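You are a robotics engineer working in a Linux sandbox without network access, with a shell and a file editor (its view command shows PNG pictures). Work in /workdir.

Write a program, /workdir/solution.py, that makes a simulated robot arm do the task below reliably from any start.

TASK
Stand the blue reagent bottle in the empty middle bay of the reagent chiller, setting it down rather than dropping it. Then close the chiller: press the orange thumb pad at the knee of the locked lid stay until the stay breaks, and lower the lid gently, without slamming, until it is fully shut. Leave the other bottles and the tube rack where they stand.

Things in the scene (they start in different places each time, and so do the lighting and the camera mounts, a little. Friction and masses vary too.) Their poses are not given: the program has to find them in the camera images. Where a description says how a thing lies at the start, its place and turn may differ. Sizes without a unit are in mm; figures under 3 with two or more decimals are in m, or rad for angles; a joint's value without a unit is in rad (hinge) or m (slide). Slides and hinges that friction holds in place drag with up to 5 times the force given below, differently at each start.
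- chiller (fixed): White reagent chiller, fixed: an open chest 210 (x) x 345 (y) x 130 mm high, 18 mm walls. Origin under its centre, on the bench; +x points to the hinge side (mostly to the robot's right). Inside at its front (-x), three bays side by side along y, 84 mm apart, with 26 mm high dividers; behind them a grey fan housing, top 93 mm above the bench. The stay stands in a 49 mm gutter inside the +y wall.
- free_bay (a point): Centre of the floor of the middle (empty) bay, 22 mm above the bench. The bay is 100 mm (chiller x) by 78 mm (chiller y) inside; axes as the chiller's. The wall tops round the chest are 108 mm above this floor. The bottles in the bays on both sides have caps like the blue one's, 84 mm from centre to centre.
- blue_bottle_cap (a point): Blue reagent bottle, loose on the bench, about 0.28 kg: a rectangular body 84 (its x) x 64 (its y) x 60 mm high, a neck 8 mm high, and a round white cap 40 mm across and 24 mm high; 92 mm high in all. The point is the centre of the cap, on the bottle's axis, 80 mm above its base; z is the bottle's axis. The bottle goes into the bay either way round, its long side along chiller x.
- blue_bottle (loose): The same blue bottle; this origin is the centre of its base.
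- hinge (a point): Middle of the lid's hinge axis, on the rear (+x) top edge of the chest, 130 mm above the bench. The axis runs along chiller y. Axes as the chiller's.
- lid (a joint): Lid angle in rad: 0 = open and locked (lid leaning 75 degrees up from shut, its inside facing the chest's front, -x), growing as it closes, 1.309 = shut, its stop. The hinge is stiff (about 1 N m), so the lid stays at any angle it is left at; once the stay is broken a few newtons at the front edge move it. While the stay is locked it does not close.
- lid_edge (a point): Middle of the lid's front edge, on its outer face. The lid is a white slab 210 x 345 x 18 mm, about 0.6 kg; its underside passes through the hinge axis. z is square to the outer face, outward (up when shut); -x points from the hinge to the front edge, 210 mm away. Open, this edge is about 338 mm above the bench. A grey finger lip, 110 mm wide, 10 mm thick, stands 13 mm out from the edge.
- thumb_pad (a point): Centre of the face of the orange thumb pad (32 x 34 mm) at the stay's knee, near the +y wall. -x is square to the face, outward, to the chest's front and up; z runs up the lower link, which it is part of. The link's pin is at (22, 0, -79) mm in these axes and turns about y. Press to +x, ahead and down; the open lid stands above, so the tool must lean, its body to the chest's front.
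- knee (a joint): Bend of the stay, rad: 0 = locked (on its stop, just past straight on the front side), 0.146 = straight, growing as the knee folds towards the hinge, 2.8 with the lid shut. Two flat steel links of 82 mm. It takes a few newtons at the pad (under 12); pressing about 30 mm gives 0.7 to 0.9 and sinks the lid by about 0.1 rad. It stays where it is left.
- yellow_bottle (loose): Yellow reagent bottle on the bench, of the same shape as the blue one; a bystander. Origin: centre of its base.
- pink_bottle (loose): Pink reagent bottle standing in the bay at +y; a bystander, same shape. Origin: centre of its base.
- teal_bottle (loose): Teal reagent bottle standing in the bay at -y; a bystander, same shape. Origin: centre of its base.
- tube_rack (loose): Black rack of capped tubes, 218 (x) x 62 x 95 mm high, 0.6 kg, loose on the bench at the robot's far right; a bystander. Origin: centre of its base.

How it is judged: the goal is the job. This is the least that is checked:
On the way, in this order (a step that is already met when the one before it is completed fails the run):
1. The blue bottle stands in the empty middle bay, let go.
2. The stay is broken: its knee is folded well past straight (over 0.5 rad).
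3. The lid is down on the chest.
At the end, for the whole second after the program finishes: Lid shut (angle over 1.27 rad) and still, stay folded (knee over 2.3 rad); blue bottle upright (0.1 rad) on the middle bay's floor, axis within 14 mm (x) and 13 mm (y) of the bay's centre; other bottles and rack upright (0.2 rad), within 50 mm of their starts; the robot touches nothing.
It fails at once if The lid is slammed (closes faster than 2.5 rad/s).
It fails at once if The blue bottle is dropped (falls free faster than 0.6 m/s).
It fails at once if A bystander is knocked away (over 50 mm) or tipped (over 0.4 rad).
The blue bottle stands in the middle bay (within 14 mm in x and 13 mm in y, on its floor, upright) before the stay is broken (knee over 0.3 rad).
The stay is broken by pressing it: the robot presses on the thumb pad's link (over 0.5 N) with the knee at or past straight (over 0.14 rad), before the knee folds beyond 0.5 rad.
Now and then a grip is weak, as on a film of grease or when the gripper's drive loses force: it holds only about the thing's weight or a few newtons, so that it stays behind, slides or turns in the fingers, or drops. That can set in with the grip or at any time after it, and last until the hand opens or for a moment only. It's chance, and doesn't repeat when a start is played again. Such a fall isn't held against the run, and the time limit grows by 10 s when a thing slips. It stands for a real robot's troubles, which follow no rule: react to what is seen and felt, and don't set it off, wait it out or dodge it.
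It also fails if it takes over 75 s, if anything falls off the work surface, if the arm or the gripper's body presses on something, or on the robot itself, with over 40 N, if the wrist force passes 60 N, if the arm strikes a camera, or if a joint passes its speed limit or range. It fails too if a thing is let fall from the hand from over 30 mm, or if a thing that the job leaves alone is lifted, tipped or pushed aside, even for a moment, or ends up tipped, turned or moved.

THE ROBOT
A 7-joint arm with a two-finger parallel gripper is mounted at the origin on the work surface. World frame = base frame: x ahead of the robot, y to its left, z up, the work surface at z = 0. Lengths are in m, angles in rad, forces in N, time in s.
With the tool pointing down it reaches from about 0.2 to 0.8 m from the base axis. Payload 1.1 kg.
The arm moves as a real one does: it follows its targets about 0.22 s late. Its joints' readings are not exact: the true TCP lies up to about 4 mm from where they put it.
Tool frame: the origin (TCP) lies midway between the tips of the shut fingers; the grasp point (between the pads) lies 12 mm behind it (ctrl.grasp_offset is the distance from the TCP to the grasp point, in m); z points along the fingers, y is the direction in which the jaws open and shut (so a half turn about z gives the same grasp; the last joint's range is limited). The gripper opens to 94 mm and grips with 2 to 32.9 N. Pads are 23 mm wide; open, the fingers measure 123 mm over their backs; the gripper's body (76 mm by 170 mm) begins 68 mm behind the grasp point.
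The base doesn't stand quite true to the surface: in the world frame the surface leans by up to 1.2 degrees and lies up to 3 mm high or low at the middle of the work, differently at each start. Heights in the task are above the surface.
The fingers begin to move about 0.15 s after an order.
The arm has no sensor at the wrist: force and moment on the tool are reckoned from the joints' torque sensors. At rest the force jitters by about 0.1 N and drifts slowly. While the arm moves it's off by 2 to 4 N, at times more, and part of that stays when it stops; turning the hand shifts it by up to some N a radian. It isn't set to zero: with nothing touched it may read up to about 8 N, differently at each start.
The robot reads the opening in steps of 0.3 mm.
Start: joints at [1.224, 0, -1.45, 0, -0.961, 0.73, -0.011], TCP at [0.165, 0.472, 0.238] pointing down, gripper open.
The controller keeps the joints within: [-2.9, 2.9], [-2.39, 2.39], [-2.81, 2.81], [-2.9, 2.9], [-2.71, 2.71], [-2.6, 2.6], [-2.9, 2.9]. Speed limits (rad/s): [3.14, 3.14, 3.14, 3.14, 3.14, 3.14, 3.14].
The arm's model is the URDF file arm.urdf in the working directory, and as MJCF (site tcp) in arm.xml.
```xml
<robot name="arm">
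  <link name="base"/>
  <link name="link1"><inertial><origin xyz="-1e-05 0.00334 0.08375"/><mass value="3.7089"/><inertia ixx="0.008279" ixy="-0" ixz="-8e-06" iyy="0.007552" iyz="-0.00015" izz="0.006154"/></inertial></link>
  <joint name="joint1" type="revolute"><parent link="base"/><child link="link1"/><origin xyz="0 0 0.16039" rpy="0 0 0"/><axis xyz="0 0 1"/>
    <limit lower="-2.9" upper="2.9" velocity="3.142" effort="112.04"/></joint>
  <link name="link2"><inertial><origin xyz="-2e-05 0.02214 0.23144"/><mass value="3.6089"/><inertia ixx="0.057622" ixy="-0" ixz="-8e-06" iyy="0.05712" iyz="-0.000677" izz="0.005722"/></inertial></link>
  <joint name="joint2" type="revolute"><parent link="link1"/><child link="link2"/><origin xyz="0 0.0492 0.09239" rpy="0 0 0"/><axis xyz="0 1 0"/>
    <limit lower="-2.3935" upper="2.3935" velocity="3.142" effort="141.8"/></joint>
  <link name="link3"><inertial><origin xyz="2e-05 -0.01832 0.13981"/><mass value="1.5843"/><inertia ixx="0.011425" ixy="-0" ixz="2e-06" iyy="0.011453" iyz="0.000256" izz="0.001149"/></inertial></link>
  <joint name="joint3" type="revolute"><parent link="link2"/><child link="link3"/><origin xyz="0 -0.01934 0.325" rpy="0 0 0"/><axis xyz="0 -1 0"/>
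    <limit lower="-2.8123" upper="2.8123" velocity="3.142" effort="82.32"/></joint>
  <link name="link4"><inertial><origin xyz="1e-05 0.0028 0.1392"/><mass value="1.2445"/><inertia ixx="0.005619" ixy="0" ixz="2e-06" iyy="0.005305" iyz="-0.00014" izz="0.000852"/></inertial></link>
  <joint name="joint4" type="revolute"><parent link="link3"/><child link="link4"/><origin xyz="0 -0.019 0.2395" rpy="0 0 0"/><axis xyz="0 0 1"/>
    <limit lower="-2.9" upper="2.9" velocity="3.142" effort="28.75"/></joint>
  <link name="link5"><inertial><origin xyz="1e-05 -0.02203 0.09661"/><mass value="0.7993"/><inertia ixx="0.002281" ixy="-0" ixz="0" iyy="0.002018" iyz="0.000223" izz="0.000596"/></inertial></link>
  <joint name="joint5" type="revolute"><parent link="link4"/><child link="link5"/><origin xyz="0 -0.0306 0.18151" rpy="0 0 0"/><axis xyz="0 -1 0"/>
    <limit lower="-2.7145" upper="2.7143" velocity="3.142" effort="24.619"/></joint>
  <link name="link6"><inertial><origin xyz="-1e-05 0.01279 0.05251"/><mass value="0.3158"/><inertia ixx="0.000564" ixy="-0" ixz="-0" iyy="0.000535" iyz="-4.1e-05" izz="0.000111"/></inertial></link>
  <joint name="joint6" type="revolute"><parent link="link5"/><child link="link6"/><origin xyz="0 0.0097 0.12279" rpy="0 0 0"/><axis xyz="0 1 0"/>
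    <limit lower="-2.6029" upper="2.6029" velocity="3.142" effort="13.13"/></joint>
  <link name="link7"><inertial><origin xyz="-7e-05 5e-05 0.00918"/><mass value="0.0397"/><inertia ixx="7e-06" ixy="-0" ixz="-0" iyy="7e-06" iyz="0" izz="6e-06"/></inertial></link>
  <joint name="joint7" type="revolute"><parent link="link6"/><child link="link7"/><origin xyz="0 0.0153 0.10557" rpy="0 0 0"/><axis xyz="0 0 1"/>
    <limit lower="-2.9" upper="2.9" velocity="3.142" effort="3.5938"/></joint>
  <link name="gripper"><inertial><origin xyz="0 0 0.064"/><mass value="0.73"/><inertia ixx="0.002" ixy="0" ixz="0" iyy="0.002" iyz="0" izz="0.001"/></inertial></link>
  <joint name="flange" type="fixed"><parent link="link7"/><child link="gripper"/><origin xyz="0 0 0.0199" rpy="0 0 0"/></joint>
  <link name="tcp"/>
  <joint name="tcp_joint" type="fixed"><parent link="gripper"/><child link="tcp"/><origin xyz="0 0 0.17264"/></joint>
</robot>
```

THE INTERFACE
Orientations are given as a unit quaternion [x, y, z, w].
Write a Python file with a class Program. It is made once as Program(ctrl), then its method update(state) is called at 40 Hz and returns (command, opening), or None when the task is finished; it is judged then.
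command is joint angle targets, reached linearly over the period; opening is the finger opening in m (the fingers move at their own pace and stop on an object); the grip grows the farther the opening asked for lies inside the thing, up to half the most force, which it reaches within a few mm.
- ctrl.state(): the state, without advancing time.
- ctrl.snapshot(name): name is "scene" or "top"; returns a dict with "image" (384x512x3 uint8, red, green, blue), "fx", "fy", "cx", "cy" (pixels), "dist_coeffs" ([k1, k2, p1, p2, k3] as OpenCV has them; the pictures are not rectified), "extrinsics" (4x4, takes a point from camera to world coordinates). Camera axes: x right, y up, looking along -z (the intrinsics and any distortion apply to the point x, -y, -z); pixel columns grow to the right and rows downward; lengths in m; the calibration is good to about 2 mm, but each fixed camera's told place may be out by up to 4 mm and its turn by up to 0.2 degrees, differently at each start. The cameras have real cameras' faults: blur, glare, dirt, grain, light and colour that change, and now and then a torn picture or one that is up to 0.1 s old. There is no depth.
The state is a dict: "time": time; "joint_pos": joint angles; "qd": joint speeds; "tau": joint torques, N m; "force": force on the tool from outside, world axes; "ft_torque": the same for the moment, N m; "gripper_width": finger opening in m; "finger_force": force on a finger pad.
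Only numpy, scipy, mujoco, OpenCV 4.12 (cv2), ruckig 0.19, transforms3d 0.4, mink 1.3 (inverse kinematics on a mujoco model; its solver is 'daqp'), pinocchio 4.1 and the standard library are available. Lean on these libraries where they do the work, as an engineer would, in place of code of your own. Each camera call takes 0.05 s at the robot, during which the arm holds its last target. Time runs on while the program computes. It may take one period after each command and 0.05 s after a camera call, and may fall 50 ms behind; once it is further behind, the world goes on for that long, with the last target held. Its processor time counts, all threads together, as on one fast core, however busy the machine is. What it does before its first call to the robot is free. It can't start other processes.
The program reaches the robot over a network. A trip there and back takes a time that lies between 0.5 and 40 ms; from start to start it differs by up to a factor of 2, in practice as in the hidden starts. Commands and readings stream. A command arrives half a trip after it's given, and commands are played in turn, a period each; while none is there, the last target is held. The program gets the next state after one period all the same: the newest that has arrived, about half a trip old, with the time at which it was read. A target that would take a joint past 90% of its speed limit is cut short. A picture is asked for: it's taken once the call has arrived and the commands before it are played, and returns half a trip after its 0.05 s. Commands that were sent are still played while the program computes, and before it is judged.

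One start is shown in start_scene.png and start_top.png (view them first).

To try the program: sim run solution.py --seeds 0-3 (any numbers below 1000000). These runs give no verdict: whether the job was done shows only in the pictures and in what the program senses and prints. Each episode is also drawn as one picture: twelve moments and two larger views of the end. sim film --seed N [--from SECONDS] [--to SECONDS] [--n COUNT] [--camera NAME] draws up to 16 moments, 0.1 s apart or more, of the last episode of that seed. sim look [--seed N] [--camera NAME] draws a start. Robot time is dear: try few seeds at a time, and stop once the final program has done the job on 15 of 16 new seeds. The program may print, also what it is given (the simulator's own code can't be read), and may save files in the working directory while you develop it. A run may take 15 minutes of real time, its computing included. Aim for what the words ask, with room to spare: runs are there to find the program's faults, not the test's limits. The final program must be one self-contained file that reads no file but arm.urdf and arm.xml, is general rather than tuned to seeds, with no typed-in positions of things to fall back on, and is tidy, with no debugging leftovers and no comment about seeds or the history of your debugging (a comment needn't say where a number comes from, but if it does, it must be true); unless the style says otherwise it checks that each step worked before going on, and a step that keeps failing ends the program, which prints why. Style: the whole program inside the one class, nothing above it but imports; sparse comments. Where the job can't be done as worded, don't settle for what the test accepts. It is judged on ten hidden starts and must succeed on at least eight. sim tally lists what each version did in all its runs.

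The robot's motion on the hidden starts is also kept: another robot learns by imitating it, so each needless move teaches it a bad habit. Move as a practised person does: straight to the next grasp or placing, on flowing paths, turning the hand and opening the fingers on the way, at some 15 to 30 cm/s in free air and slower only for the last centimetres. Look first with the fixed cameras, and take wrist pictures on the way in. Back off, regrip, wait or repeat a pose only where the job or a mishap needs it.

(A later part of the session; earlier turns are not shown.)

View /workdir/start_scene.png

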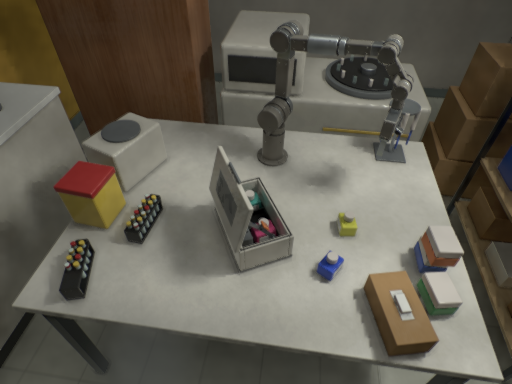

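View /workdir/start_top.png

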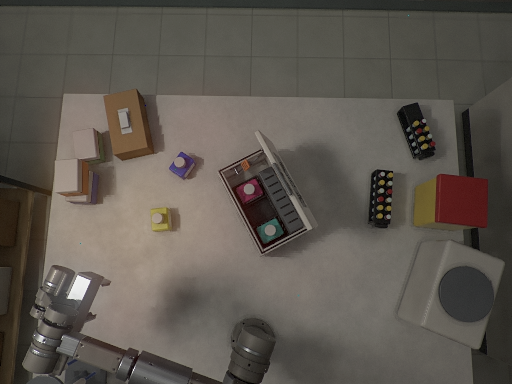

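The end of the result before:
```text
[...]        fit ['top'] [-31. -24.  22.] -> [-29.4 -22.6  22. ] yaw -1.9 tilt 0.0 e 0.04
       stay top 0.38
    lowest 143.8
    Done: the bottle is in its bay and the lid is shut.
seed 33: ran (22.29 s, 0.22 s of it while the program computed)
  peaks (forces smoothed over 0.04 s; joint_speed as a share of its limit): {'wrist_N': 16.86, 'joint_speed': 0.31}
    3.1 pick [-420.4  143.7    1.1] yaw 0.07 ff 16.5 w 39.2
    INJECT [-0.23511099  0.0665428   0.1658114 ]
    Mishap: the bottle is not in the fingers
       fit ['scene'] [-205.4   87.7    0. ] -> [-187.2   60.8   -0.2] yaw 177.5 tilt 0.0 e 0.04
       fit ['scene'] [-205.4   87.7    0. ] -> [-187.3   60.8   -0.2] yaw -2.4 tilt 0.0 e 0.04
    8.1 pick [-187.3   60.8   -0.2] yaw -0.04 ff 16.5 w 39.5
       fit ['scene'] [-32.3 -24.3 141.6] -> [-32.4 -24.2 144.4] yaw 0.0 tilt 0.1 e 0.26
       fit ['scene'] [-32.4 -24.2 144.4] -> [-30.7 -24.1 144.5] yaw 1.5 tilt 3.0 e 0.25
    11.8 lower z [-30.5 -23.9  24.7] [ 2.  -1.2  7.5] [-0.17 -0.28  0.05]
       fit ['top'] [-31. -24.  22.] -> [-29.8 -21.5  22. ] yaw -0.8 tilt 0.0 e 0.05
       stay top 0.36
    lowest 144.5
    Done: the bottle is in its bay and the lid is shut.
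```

```bash
cd /workdir; cat solution.py; awk 'length>120{print FILENAME":"NR" "length}' solution.py
```

```text
import itertools

import cv2
import mink
import mujoco
import numpy as np
from scipy.ndimage import map_coordinates, uniform_filter1d
from scipy.optimize import least_squares
from scipy.spatial.transform import Rotation, Slerp
from scipy.special import ndtr


class Program:
    """Stands the blue bottle in the chiller, breaks the lid stay and shuts the lid.

    Poses are 4x4 matrices in the chiller's frame unless they are said to be in the world's.
    """

    class Failure(Exception):
        """Ends the program."""

    class Mishap(Exception):
        """Ends one attempt with the bottle."""

    DT = 0.025
    FAST = 0.27
    TURN_RATE = 1.5
    WRIST_LIMIT = 2.65

    # The chiller's shape, in its own frame.
    BAY = np.array([-0.031, -0.024, 0.022])
    GASKET = np.array([0.096, 0.1635, 0.131])
    HINGE = np.array([0.105, 0.0, 0.130])
    STAY_PIN = np.array([-0.042, 0.1275, 0.107])
    STAY_LEAN = 0.72
    PAD = np.array([-0.022, 0.0, 0.079])  # from the stay's pin, in the lower link's axes
    LID_OPEN = 1.309  # lid angles count up from shut

    BODY = np.array([0.084, 0.064, 0.060])
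    CAP_WIDTH = 0.040
    GRIP_HEIGHT = 0.082

    BLUE, PINK, TEAL = 232, 335, 172

    def __init__(self, ctrl):
        self.model = mujoco.MjModel.from_xml_path("arm.xml")
        self.target = mink.Configuration(self.model)
        self.measured = mink.Configuration(self.model)
        self.reach_task = mink.FrameTask("tcp", "site", position_cost=1.0, orientation_cost=0.3)
        self.posture_task = mink.PostureTask(self.model, cost=[0, 0, 2e-3, 2e-3, 2e-3, 2e-3, 0], gain=0.04)
        self.limits = [mink.ConfigurationLimit(self.model, min_distance_from_limits=0.05)]
        self.ctrl = ctrl
        self.cameras = {}
        self.held = None
        self.job = self.run()

    def update(self, state):
        self.state = state
        try:
            next(self.job)
        except StopIteration:
            return None
        except self.Failure as failure:
            print("Stopped:", failure)
            return None
        return self.target.q.copy(), self.opening

    # ---- geometry ----

    @staticmethod
    def frame(position=(0, 0, 0), rotvec=(0, 0, 0)):
        pose = np.eye(4)
        pose[:3, :3] = cv2.Rodrigues(np.array(rotvec, float))[0]
        pose[:3, 3] = position
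        return pose

    @staticmethod
    def apply(pose, points):
        return np.asarray(points) @ pose[:3, :3].T + pose[:3, 3]

    def shifted(self, pose, x=0.0, y=0.0, z=0.0):
        return self.frame((x, y, z)) @ pose

    @staticmethod
    def box(low, high):
        return np.array(list(itertools.product(*zip(low, high))))

    @staticmethod
    def heading(pose):
        return np.arctan2(pose[1, 0], pose[0, 0])

    @staticmethod
    def tilt(pose):
        return np.arccos(min(abs(pose[2, 2]), 1))

    @staticmethod
    def over_chest(position, margin=0.0):
        return np.linalg.norm(np.maximum(np.abs(position[:2]) - (0.105, 0.1725), 0)) <= margin

    def most_yaw(self, position):
        """The greatest tool yaw that keeps the last joint clear of its limit at this position."""
        x, y, _ = self.apply(self.chiller, position)
        return np.arctan2(y, x) - self.heading(self.chiller) - np.pi + self.WRIST_LIMIT

    def tool(self, position, yaw=0.0, lean=0.0):
        """Tool pointing down, its body leaning to the chiller's rear by lean.

        At yaw 0 the jaws open along the hinge and the housing on the gripper's side faces the front.
        """
        yaw = min(yaw, self.most_yaw(position))
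        return self.frame(position, (0, lean, 0)) @ self.frame(rotvec=(0, 0, yaw)) @ np.diag([1, -1, -1, 1])

    def pad_point(self, turn, gap=0.0):
        return self.apply(self.frame(self.STAY_PIN, (0, self.STAY_LEAN + turn, 0)), self.PAD - (gap, 0, 0))

    def at_pad(self, turn, gap=0.0):
        return self.tool(self.pad_point(turn, gap), lean=-0.6)

    def at_lid(self, angle, gap=0.0):
        """Fingertips on the lid's outer face, near its front edge, on the half nearer the robot."""
        lean = angle / 6
        height = 0.018 + gap + 0.01 * np.sin(angle - lean)
        return self.tool(self.apply(self.frame(self.HINGE, (0, angle, 0)), (-0.18, -0.08, height)), lean=lean)

    # ---- seeing ----

    def look(self, name, count=1):
        """A view: calibration plus the median of some pictures, scaled so that the bench is white."""
        shots = [self.ctrl.snapshot(name) for _ in range(count)]
        view = dict(shots[0], name=name)
        view["pose"] = self.cameras.get(name, view["extrinsics"])
        image = np.sort([shot["image"] for shot in shots], axis=0)[count // 2].astype(np.float32)
        radius, angle = np.meshgrid(np.linspace(0.25, 0.7, 20), np.linspace(-1, 1, 40))
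        bench = np.c_[(radius * np.cos(angle)).ravel(), (radius * np.sin(angle)).ravel(), np.zeros(radius.size)]
        u, v = self.project(dict(view, pose=view["extrinsics"]), bench).astype(int).T
        view["image"] = image / np.median(image[v, u], axis=0)
        return view

    @staticmethod
    def project(view, points):
        local = (points - view["pose"][:3, 3]) @ view["pose"][:3, :3]
        x, y = -local[..., 0] / local[..., 2], local[..., 1] / local[..., 2]
        k1, k2, p1, p2, k3 = view["dist_coeffs"]
        r = x * x + y * y
        radial = 1 + r * (k1 + r * (k2 + r * k3))
        return np.stack([view["fx"] * (x * radial + 2 * p1 * x * y + p2 * (r + 2 * x * x)) + view["cx"],
                         view["fy"] * (y * radial + 2 * p2 * x * y + p1 * (r + 2 * y * y)) + view["cy"]], -1)

    @staticmethod
    def unproject(view, pixel, height):
        matrix = np.array([[view["fx"], 0, view["cx"]], [0, view["fy"], view["cy"]], [0, 0, 1]])
        x, y = cv2.undistortPoints(np.reshape(pixel, (1, 1, 2)), matrix, view["dist_coeffs"]).ravel()
        origin, ray = view["pose"][:3, 3], view["pose"][:3, :3] @ [x, -y, -1]
        return origin + ray * (height - origin[2]) / ray[2]

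    def blobs(self, view, hue, height):
        """Centres of the bottle-sized patches of one hue, taken to lie at the given height."""
        hsv = cv2.cvtColor(cv2.GaussianBlur(view["image"], (0, 0), 0.8), cv2.COLOR_RGB2HSV)
        mask = np.abs((hsv[..., 0] - hue + 180) % 360 - 180) < 22
        mask &= (hsv[..., 1] > 0.25) & (hsv[..., 1] * hsv[..., 2] > 0.13)
        mask = cv2.morphologyEx(mask.astype(np.uint8), cv2.MORPH_CLOSE, np.ones((3, 3)))
        _, _, stats, centres = cv2.connectedComponentsWithStats(mask)
        return [self.unproject(view, centre, height)
                for centre, area in zip(centres, stats[:, cv2.CC_STAT_AREA]) if 70 < area < 1200]

    def gasket(self):
        """Points on the dark line along the tops of the front and side walls."""
        a, b, z = self.GASKET
        return np.vstack([np.linspace((-a, -0.15, z), (-a, 0.15, z), 24),
                          np.linspace((-0.084, b, z), (0.056, b, z), 24),
                          np.linspace((-0.084, -b, z), (0.056, -b, z), 24)])

    def chiller_guesses(self, views):
        """Rough poses, best first: round each pink or teal bottle, where the gasket best meets dark lines."""
        top = views[0]
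        lines = cv2.morphologyEx(top["image"].mean(axis=2), cv2.MORPH_BLACKHAT, np.ones((3, 3)))
        lines = cv2.GaussianBlur(np.clip(lines - 0.03, 0, 0.3), (0, 0), 1.2)
        yaws = np.radians(np.arange(0, 360, 3))
        turns = Rotation.from_euler("z", yaws[:, None]).as_matrix()
        shifts = np.array([(x, y, 0) for x in range(-2, 3) for y in range(-2, 3)]) * 0.006
        guesses = []
        for view, (hue, side) in itertools.product(views, ((self.PINK, 0.084), (self.TEAL, -0.084))):
            for centre in self.blobs(view, hue, 0.08):
                origins = (centre * [1, 1, 0] - turns @ (self.BAY * [1, 1, 0] + (0, side, 0)))[:, None] + shifts
                points = origins[:, :, None] + (self.gasket()[::3] @ turns.transpose(0, 2, 1))[:, None]
                u, v = np.moveaxis(self.project(top, points), -1, 0)
                score = map_coordinates(lines, [v, u], order=0).mean(axis=-1)
                turn, shift = np.unravel_index(score.argmax(), score.shape)
                guesses.append((score.max(), self.frame(origins[turn, shift], (0, 0, yaws[turn]))))
        return [guess for _, guess in sorted(guesses, key=lambda guess: -guess[0])]

    def find_chiller(self, views):
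        """The chiller's pose in the world. The same fit trims the cameras' poses so that they agree."""
        for guess in self.chiller_guesses(views)[:4]:
            chiller, cameras, support = self.fit_gasket(views, guess)
            if (support[0] > 0.75 or support.sum() > 1.2) and self.tilt(chiller) < 0.04:
                for view, camera in zip(views, cameras):
                    view["pose"] = self.cameras[view["name"]] = np.linalg.inv(chiller) @ camera
                return chiller
        return None

    def fit_gasket(self, views, guess):
        """The chiller's pose, the cameras' poses and the share of the gasket found in each view."""
        points = self.gasket()
        along = np.repeat([[0, 1e-3, 0], [1e-3, 0, 0], [1e-3, 0, 0]], 24, axis=0)
        spread = np.r_[0.05, 0.05, 0.003, 0.008, 0.008, 0.2, np.tile(np.repeat([0.002, 0.0015], 3), 2)]
        greys = [view["image"].mean(axis=2) for view in views]

        def poses(x):
            starts = [guess] + [view["extrinsics"] for view in views]
            return [start @ self.frame(step[:3], step[3:]) for start, step in zip(starts, (x * spread).reshape(3, 6))]

        def pixels(x, points):
            chiller, *cameras = poses(x)
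            return np.array([self.project(dict(view, pose=camera), self.apply(chiller, points))
                             for view, camera in zip(views, cameras)])

        def residuals(x):
            scaled = (miss(x) * seen).ravel() / 0.3
            return np.r_[scaled / (1 + scaled ** 2) ** 0.25, x]

        def miss(x):
            return ((pixels(x, points) - found) * normal).sum(axis=-1)

        x, offsets = np.zeros(18), np.arange(-90, 91) / 10
        for slack, trust_scene in ((4, 0), (4, 0), (5, 1), (0, 1)):
            start = pixels(x, points)
            normal = (pixels(x, points + along) - start)[..., ::-1] * [1, -1]
            normal /= np.linalg.norm(normal, axis=-1, keepdims=True)
            lines = start[:, :, None] + normal[:, :, None] * offsets[:, None]
            profile = np.array([cv2.remap(grey, line.astype(np.float32), None, cv2.INTER_CUBIC)
                                for grey, line in zip(greys, lines)])
            left, right = np.roll(profile, 15, axis=-1), np.roll(profile, -15, axis=-1)
            depth = np.minimum(left, right) - profile

            # Slide the outline as a whole first, so that no single wall can settle on a neighbouring edge.
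            shifts = np.mgrid[-slack:slack + 0.1:0.5, -slack:slack + 0.1:0.5].reshape(2, -1)
            across = normal @ shifts
            hits = np.take_along_axis(depth, np.rint(across * 10).astype(int) + 90, axis=-1)
            best = np.sqrt(np.maximum(hits - 0.02, 0)).mean(axis=1).argmax(axis=-1)
            near = np.abs(offsets - across[[0, 1], :, best][..., None]) < (1.5 if trust_scene else 2.0)
            dip = np.where(near & (depth > 0.025), (left + right) / 2 - profile, 0)
            found = start + normal * offsets[dip.argmax(axis=-1)][..., None]
            seen = (dip.max(axis=-1) > 0) * np.array([[1], [trust_scene]])
            x = least_squares(residuals, x, ftol=1e-3, max_nfev=12).x
        chiller, *cameras = poses(x)
        return chiller, cameras, (seen * (np.abs(miss(x)) < 0.6)).mean(axis=1)

    def cover(self, view, points, pixels, blur=0.95):
        """How far each pixel is covered by the convex hull of the points."""
        hull = self.project(view, points)
        hull = hull[cv2.convexHull(hull.astype(np.float32), returnPoints=False).ravel()]
        side = np.roll(hull, -1, axis=0) - hull
        outward = side[:, ::-1] * [1, -1] / (np.linalg.norm(side, axis=1, keepdims=True) + 1e-9)
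        outside = (outward @ pixels.T - (outward * hull).sum(axis=1)[:, None]).max(axis=0)
        return ndtr(-outside / blur)

    def screens(self):
        """Corner points of the convex things that may hide the bottle: lid, hand and arm."""
        hand, lid = self.hand(), self.frame(self.HINGE, (0, self.LID_OPEN, 0))
        jaw = self.state["gripper_width"] / 2 + 0.015
        joints = self.apply(np.linalg.inv(self.chiller), self.measured.data.xpos[[3, 5, 7]])
        cube = self.box([-0.07] * 3, [0.07] * 3)
        return [self.apply(lid, self.box((-0.21, -0.173, 0), (0, 0.173, 0.018))),
                self.apply(lid, self.box((-0.223, -0.055, 0), (-0.21, 0.055, 0.018))),
                self.apply(hand, self.box((-0.034, -0.085, -0.18), (0.034, 0.085, -0.08))),
                self.apply(hand, self.box((-0.014, -jaw, -0.08), (0.014, jaw, 0))),
                np.vstack([joints[0] + cube, joints[1] + cube]),
                np.vstack([joints[1] + cube, joints[2] + cube])]

    def patches(self, views, bottle):
        """For each view that shows enough of the bottle's place: the unhidden pixels there and their blueness."""
        patches, screens = [], self.screens()
        for view in views:
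            centre = self.project(view, self.apply(bottle, (0, 0, 0.035))).astype(int)
            pixels = centre + np.mgrid[-22:23, -22:23].reshape(2, -1).T
            keep = np.linalg.norm(pixels - centre, axis=1) < 23
            keep &= ((pixels >= 0) & (pixels < view["image"].shape[1::-1])).all(axis=1)
            for screen in screens:
                keep &= self.cover(view, screen, pixels) < 0.05
            pixels = pixels[keep]
            red, green, blue = cv2.GaussianBlur(view["image"], (0, 0), 0.6)[pixels[:, 1], pixels[:, 0]].T
            blueness = (blue - np.maximum(red, green)) / (blue + 0.3)
            if (blueness > 0.06).sum() > (60 if self.held is not None else 150):
                full = min(np.median(blueness[blueness > 0.06]) * 1.2, 0.33)
                patches.append((view, pixels.astype(float), np.clip(blueness / full, 0, 1)))
        return patches

    def mismatch(self, patch, bottle):
        """Blueness that a bottle at this pose leaves unexplained; each face has a shade of its own."""
        view, pixels, blueness = patch
        view = dict(view, pose=np.linalg.inv(bottle) @ view["pose"])
        eye = view["pose"][:3, 3]
        corners = self.box(self.BODY * [-0.5, -0.5, 0] + 0.001, self.BODY * [0.5, 0.5, 1] - 0.001)
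        ring = np.exp(1j * np.linspace(0, 2 * np.pi, 12, endpoint=False)) * self.CAP_WIDTH / 2
        cap = np.array([(c.real, c.imag, z) for c in ring for z in (0.068, 0.092)])
        side = np.sign(eye[1]) * self.BODY[1] / 2
        label = self.box((-0.031, side, 0.010), (0.031, side, 0.042))
        body = self.cover(view, corners, pixels)
        top = self.cover(view, corners[1::2], pixels)
< truncated lines 301-342 >
...           if new and 0.2 < np.linalg.norm(self.apply(self.chiller, centre)[:2]) < 0.8:
                    places.append(centre)
        guesses = []
        for place in places:
            inside = self.over_chest(place)
            base = np.r_[place[:2], self.BAY[2] * inside]
            patches = self.patches(views[:1] if inside else views, self.frame(base))
            for yaw in np.arange(6) * np.pi / 6 if patches else ():
                guess = self.frame(base, (0, 0, yaw))
                guesses.append((np.mean([np.sum(self.mismatch(p, guess) ** 2) for p in patches]), guess, patches))
        fits = [self.fit_loosely(patches, guess, (0.01, 0.01, 0.001, 0, 0, 0.5), (0.02, 0.02, 0.003, 0.3, 0.3, 0.5))
                for _, guess, patches in sorted(guesses, key=lambda guess: guess[0])[:2]]
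        bottle, error = min(fits, key=lambda fit: fit[1], default=(None, 1))
        return bottle if error < 0.28 and self.tilt(bottle) < 0.5 else None

    def find_in_bay(self, tolerance):
        bay = self.frame(self.BAY)
        patches = self.patches([self.look("top")], bay)
        bottle, error = self.fit_bottle(patches, bay, (0.01, 0.01, 0, 0, 0, 0.3)) if patches else (None, 1)
        return bottle if error < tolerance else None

    def in_bay(self, bottle):
        return (bottle is not None and np.all(np.abs(bottle[:2, 3] - self.BAY[:2]) < (0.012, 0.011))
                and abs(np.sin(self.heading(bottle))) < 0.25 and self.tilt(bottle) < 0.15)

    def check_hold(self):
        """Corrects the bottle's pose in the hand from a picture, if the picture is clear."""
        before = self.hand()
        view = self.look("scene")
        self.state = self.ctrl.state()
        hand = self.shifted(self.hand(), *(before - self.hand())[:3, 3] / 2)
        patches = self.patches([view], hand @ self.held)
        if patches:
            bottle, error = self.fit_loosely(patches, hand @ self.held, (0.003, 0.0005, 0.003, 0, 0, 0),
                                             (0.01, 0.0005, 0.01, 0, 0.1, 0.3))
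            if error < 0.38:
                self.held = np.linalg.inv(hand) @ bottle

    def stay_turn(self, name):
        """How far the stay's lower link has turned from locked, going by the pad; 0 if the pad is not seen."""
        view = self.look(name)
        turns = np.linspace(-0.1, 0.8, 46)
        u, v = self.project(view, np.array([self.pad_point(turn) for turn in turns])).T
        red, green, blue = cv2.GaussianBlur(view["image"], (0, 0), 1.0).transpose(2, 0, 1)
        orange = cv2.GaussianBlur(np.maximum(np.minimum(red - green, green - blue), 0), (0, 0), 2.0)
        track = map_coordinates(orange, [v, u], order=1)
        return turns[track.argmax()] if np.ptp(track) > 0.015 else 0.0

    # ---- moving ----

    def hand(self):
        self.measured.update(self.state["joint_pos"])
        return np.linalg.inv(self.chiller) @ self.measured.get_transform_frame_to_world("tcp", "site").as_matrix()

    def force(self):
        return self.state["force"] @ self.chiller[:3, :3]

    def pushed(self, limit):
        """A test of whether the force on the tool has changed by more than the limit since now."""
        rest = self.force()
        return lambda: np.linalg.norm(self.force() - rest) > limit

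    def command(self, pose):
        self.goal = pose
        self.reach_task.set_target(mink.SE3.from_matrix(self.chiller @ pose))
        for tasks in ([self.reach_task, self.posture_task], [self.reach_task]):
            velocity = mink.solve_ik(self.target, tasks, self.DT, "daqp", damping=1e-6, limits=self.limits)
            self.target.integrate_inplace(velocity, self.DT)
        if np.linalg.norm(self.reach_task.compute_error(self.target)[:3]) > 0.01:
            raise self.Failure("the path leaves the arm's reach")

    def play(self, path, stop=None):
        """Commands one pose a period. True if stop() cut it short; the arm then stays where it is."""
        for pose in path:
            if self.held is not None and self.state["gripper_width"] < self.CAP_WIDTH - 0.006:
                raise self.Mishap("the bottle is not in the fingers")
            if stop and stop():
                self.command(self.hand())
                return True
            self.command(pose)
            yield
        return False

    def route(self, legs, linger=0.0):
        """Poses, one a period, that flow through legs of (pose, speed) with rounded corners."""
        poses = np.array([self.goal] + [pose for pose, _ in legs])
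        turns = Rotation.from_matrix(poses[:, :3, :3])
        spans = np.maximum(np.linalg.norm(np.diff(poses[:, :3, 3], axis=0), axis=1) / [speed for _, speed in legs],
                           (turns[1:] * turns[:-1].inv()).magnitude() / self.TURN_RATE)
        knots = np.r_[0, np.cumsum(spans + 1e-4)]
        times = np.clip(np.arange(-7, (knots[-1] + linger) / self.DT + 8) * self.DT, 0, knots[-1])
        path = np.tile(np.eye(4), (len(times), 1, 1))
        path[:, :3, :3] = Slerp(knots, turns)(times).as_matrix()
        path[:, :3, 3] = np.transpose([np.interp(times, knots, axis) for axis in poses[:, :3, 3].T])
        for _ in range(2):
            path = uniform_filter1d(path, 9, axis=0, mode="nearest")
        path[:, :3, :3] = Rotation.from_matrix(path[:, :3, :3]).as_matrix()
        return path

    def move(self, legs, stop=None, linger=0.0):
        return (yield from self.play(self.route(legs, linger), stop))

    def wait_for(self, condition, seconds):
        for _ in range(round(seconds / self.DT)):
            if condition():
                return True
            yield
        return False

    # ---- the job ----

    def run(self):
        self.opening = self.state["gripper_width"]
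        self.target.update(self.state["joint_pos"])
        self.posture_task.set_target(self.state["joint_pos"])
        bottle = self.survey()
        self.home = self.goal = self.hand()
        yield from self.stow_bottle(bottle)
        yield from self.break_stay()
        yield from self.shut_lid()
        print("Done: the bottle is in its bay and the lid is shut.")

    def survey(self):
        for _ in range(4):
            self.cameras = {}
            views = [self.look("top", 3), self.look("scene", 3)]
            self.chiller = self.find_chiller(views)
            bottle = None if self.chiller is None else self.find_bottle(views)
            if bottle is not None:
                return bottle
        raise self.Failure("cannot find the " + ("chiller" if self.chiller is None else "blue bottle"))

    def stow_bottle(self, bottle):
        """Ends with the bottle seen in its bay and the fingers shut, just off the thumb pad."""
        spot = self.tool(bottle[:3, 3] + (0, 0, self.GRIP_HEIGHT - self.ctrl.grasp_offset))
        for _ in range(5):
            seated = False
            try:
                yield from self.pick(bottle)
                seated = yield from self.insert()
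                if not seated:
                    print("The bottle will not go in as it is held; standing it on the bench to take it anew.")
                    yield from self.carry(spot)
                    yield from self.lower(spot)
            except self.Mishap as mishap:
                print("Mishap:", mishap)
                self.command(self.hand())
            self.held = None
            self.opening = 0.06
            if not (yield from self.wait_for(lambda: self.state["gripper_width"] > 0.044, 1.5)):
                raise self.Failure("the fingers do not open")
            bottle = yield from self.find_again(seated)
            if self.in_bay(bottle):
                if not self.over_chest(self.goal[:3, 3]):
                    yield from self.go_to_pad()
                return
        raise self.Failure("the bottle is still not in its bay after five attempts")

    def pick(self, bottle):
        cap = self.apply(bottle, (0, 0, self.GRIP_HEIGHT))
        # Of the two equal grasps, take the nearer to the one at the bay that the last joint allows.
        most = min(np.pi / 2, self.most_yaw(cap))
        yaw = most - (most - self.heading(bottle)) % np.pi
        bottle = bottle @ self.frame(rotvec=(0, 0, yaw - self.heading(bottle)))
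        cramped = self.over_chest(cap, 0.055)
        grasp = self.tool(cap - (0, 0, self.ctrl.grasp_offset), np.clip(yaw, -0.3, 0.3) if cramped else yaw)
        legs = [(self.shifted(grasp, z=0.06), self.FAST), (self.shifted(grasp, z=0.02), 0.18), (grasp, 0.09)]
        self.opening = 0.056 if cramped else 0.072
        if (yield from self.move(legs, self.pushed(18))):
            raise self.Mishap("the hand met something on its way to the cap")
        self.opening = 0.025
        yield from self.wait_for(lambda: self.state["finger_force"] > 8, 0.7)
        self.held = np.linalg.inv(self.hand()) @ bottle

    def carry(self, seat):
        """Takes the bottle over walls and bottles, to hang just higher than the walls above the tool pose seat."""
        start, end = self.goal, self.shifted(seat, z=0.14 - (seat @ self.held)[2, 3])
        height = (start @ self.held)[2, 3]
        way = end[:2, 3] - start[:2, 3]
        legs = [(self.shifted(start, z=0.015), 0.12)] if height < 0.06 else []
        if np.linalg.norm(way) > 0.04:
            rise = 0.15 if self.over_chest(start[:3, 3], 0.11) else 0.11
            legs += [(self.shifted(start, z=max(rise - height, 0)), self.FAST),
                     (self.shifted(start, *(0.03 * way / np.linalg.norm(way)), 0.16 - height), self.FAST),
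                     (self.shifted(end, z=0.02), self.FAST)]
        yield from self.move(legs + [(end, 0.15)], linger=0.2)

    def lower(self, seat):
        """Lowers the bottle until it bears on something. Returns the force and moment of that contact."""
        force, moment = self.force(), self.state["ft_torque"]
        legs = [(self.shifted(seat, z=height), speed)
                for height, speed in ((0.10, 0.15), (0.04, 0.18), (0.011, 0.065), (-0.007, 0.025))]
        yield from self.move(legs, lambda: self.force()[2] - force[2] > 7, linger=0.3)
        return self.force() - force, (self.state["ft_torque"] - moment) @ self.chiller[:3, :3]

    def seat_at(self, place):
        """The tool pose that stands the held bottle at the place, or None if the hand would foul the lid there."""
        seat = place @ np.linalg.inv(self.held)
        return seat if abs(self.heading(seat)) < 0.35 and self.tilt(seat) < 0.12 else None

    def insert(self):
        """True once the held bottle stands on the bay's floor."""
        place = self.frame(self.BAY)
        for _ in range(3):
            if self.seat_at(place) is not None:
                yield from self.carry(self.seat_at(place))
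                self.check_hold()
            if self.seat_at(place) is None:
                break
            force, moment = yield from self.lower(self.seat_at(place))
            if (self.hand() @ self.held)[2, 3] < self.BAY[2] + 0.016:
                return True
            print("The bottle landed on a divider; shifting it.")
            # The picture settles x; the moment about the flange tells which divider is in the way.
            depth = self.model.site("tcp").pos[2] + self.held[2, 3]
            place = self.shifted(place, y=-0.006 * np.sign(moment[0] - depth * force[1]))
        return False

    def go_to_pad(self):
        clear = self.shifted(self.goal, z=max(0.18 - self.goal[2, 3], 0))
        for pose in self.route([(clear, self.FAST), (self.at_pad(0, 0.045), self.FAST), (self.at_pad(0, 0.014), 0.14)]):
            if self.hand()[2, 3] > 0.135:
                self.opening = 0.0
            self.command(pose)
            yield

    def find_again(self, seated):
        """Looks for the let-go bottle, taking the arm out of the cameras' way as far as need be."""
        if self.over_chest(self.goal[:3, 3]):
            yield from self.go_to_pad()
            bottle = self.find_in_bay(0.5 if seated else 0.2)
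            if self.in_bay(bottle):
                return bottle
        else:
            yield from self.move([(self.shifted(self.goal, z=max(0.14 - self.goal[2, 3], 0)), self.FAST)])
        bottle = self.find_bottle([self.look("top", 3), self.look("scene", 3)])
        if bottle is None and seated:
            print("The pictures of the bay are unclear; going by the felt touch-down.")
            return self.frame(self.BAY)
        if bottle is None:
            yield from self.move([(self.shifted(self.goal, x=-0.03, z=0.05), self.FAST), (self.home, self.FAST)], linger=0.2)
            bottle = self.find_bottle([self.look("top", 3), self.look("scene", 3)])
        if bottle is None:
            raise self.Failure("cannot find the blue bottle standing anywhere within reach")
        return bottle

    def break_stay(self):
        """Ends with the stay seen to be folded and the fingertips just behind the lid."""
        def hand_turn():
            x, _, z = self.hand()[:3, 3] - self.STAY_PIN
            return np.arctan2(x, z) - self.STAY_LEAN - np.arctan2(self.PAD[0], self.PAD[2])

        over_lid = [(self.at_pad(0.1, 0.03), 0.2),
                    (self.tool((-0.035, 0.02, 0.35), lean=-0.2), self.FAST),
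                    (self.tool((0.025, -0.04, 0.385), lean=0.0), self.FAST),
                    (self.tool((0.09, -0.08, 0.365), lean=0.2), self.FAST)]
        for attempt, depth in enumerate((0.32, 0.42, 0.52)):
            if attempt:
                print("The stay has not folded; pressing again.")
                yield from self.move(over_lid[::-1] + [(self.at_pad(0, 0.014), 0.1)], linger=0.2)
            too_hard = self.pushed(35)
            arc = [(self.at_pad(turn), 0.055) for turn in np.linspace(0, depth + 0.3, 6)]
            yield from self.move(arc, lambda: hand_turn() > depth or too_hard())
            yield from self.move(over_lid + [(self.at_lid(self.LID_OPEN, 0.003), 0.2)])
            if any(self.stay_turn(name) > 0.21 for name in ("top", "scene", "top")):
                return
        raise self.Failure("the stay does not break")

    def shut_lid(self):
        too_hard, sliding = self.pushed(40), 0.0

        def gap():
            return self.hand()[2, 3] - self.at_lid(0)[2, 3]

        def seated(press):
            nonlocal sliding
            if gap() > 0.018:
                sliding = self.force()[2]
            return self.force()[2] - sliding > press or too_hard()

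        arc = [(self.at_lid(1.12), 0.08)] + [(self.at_lid(angle), 0.15) for angle in np.linspace(1.05, 0.1, 12)]
        last = [(self.at_lid(-0.14), 0.03)]
        yield from self.move(arc + last, lambda: seated(9), linger=0.3)
        if 0.007 < gap() < 0.018:
            yield from self.move(last, lambda: seated(15), linger=0.3)
        left = gap()
        yield from self.move([(self.goal @ self.frame((0, 0, -0.05)), 0.2)], linger=0.2)
        if left > 0.007:
            raise self.Failure(f"the lid stopped {left * 1000:.0f} mm short of shut")
solution.py:582 125
```

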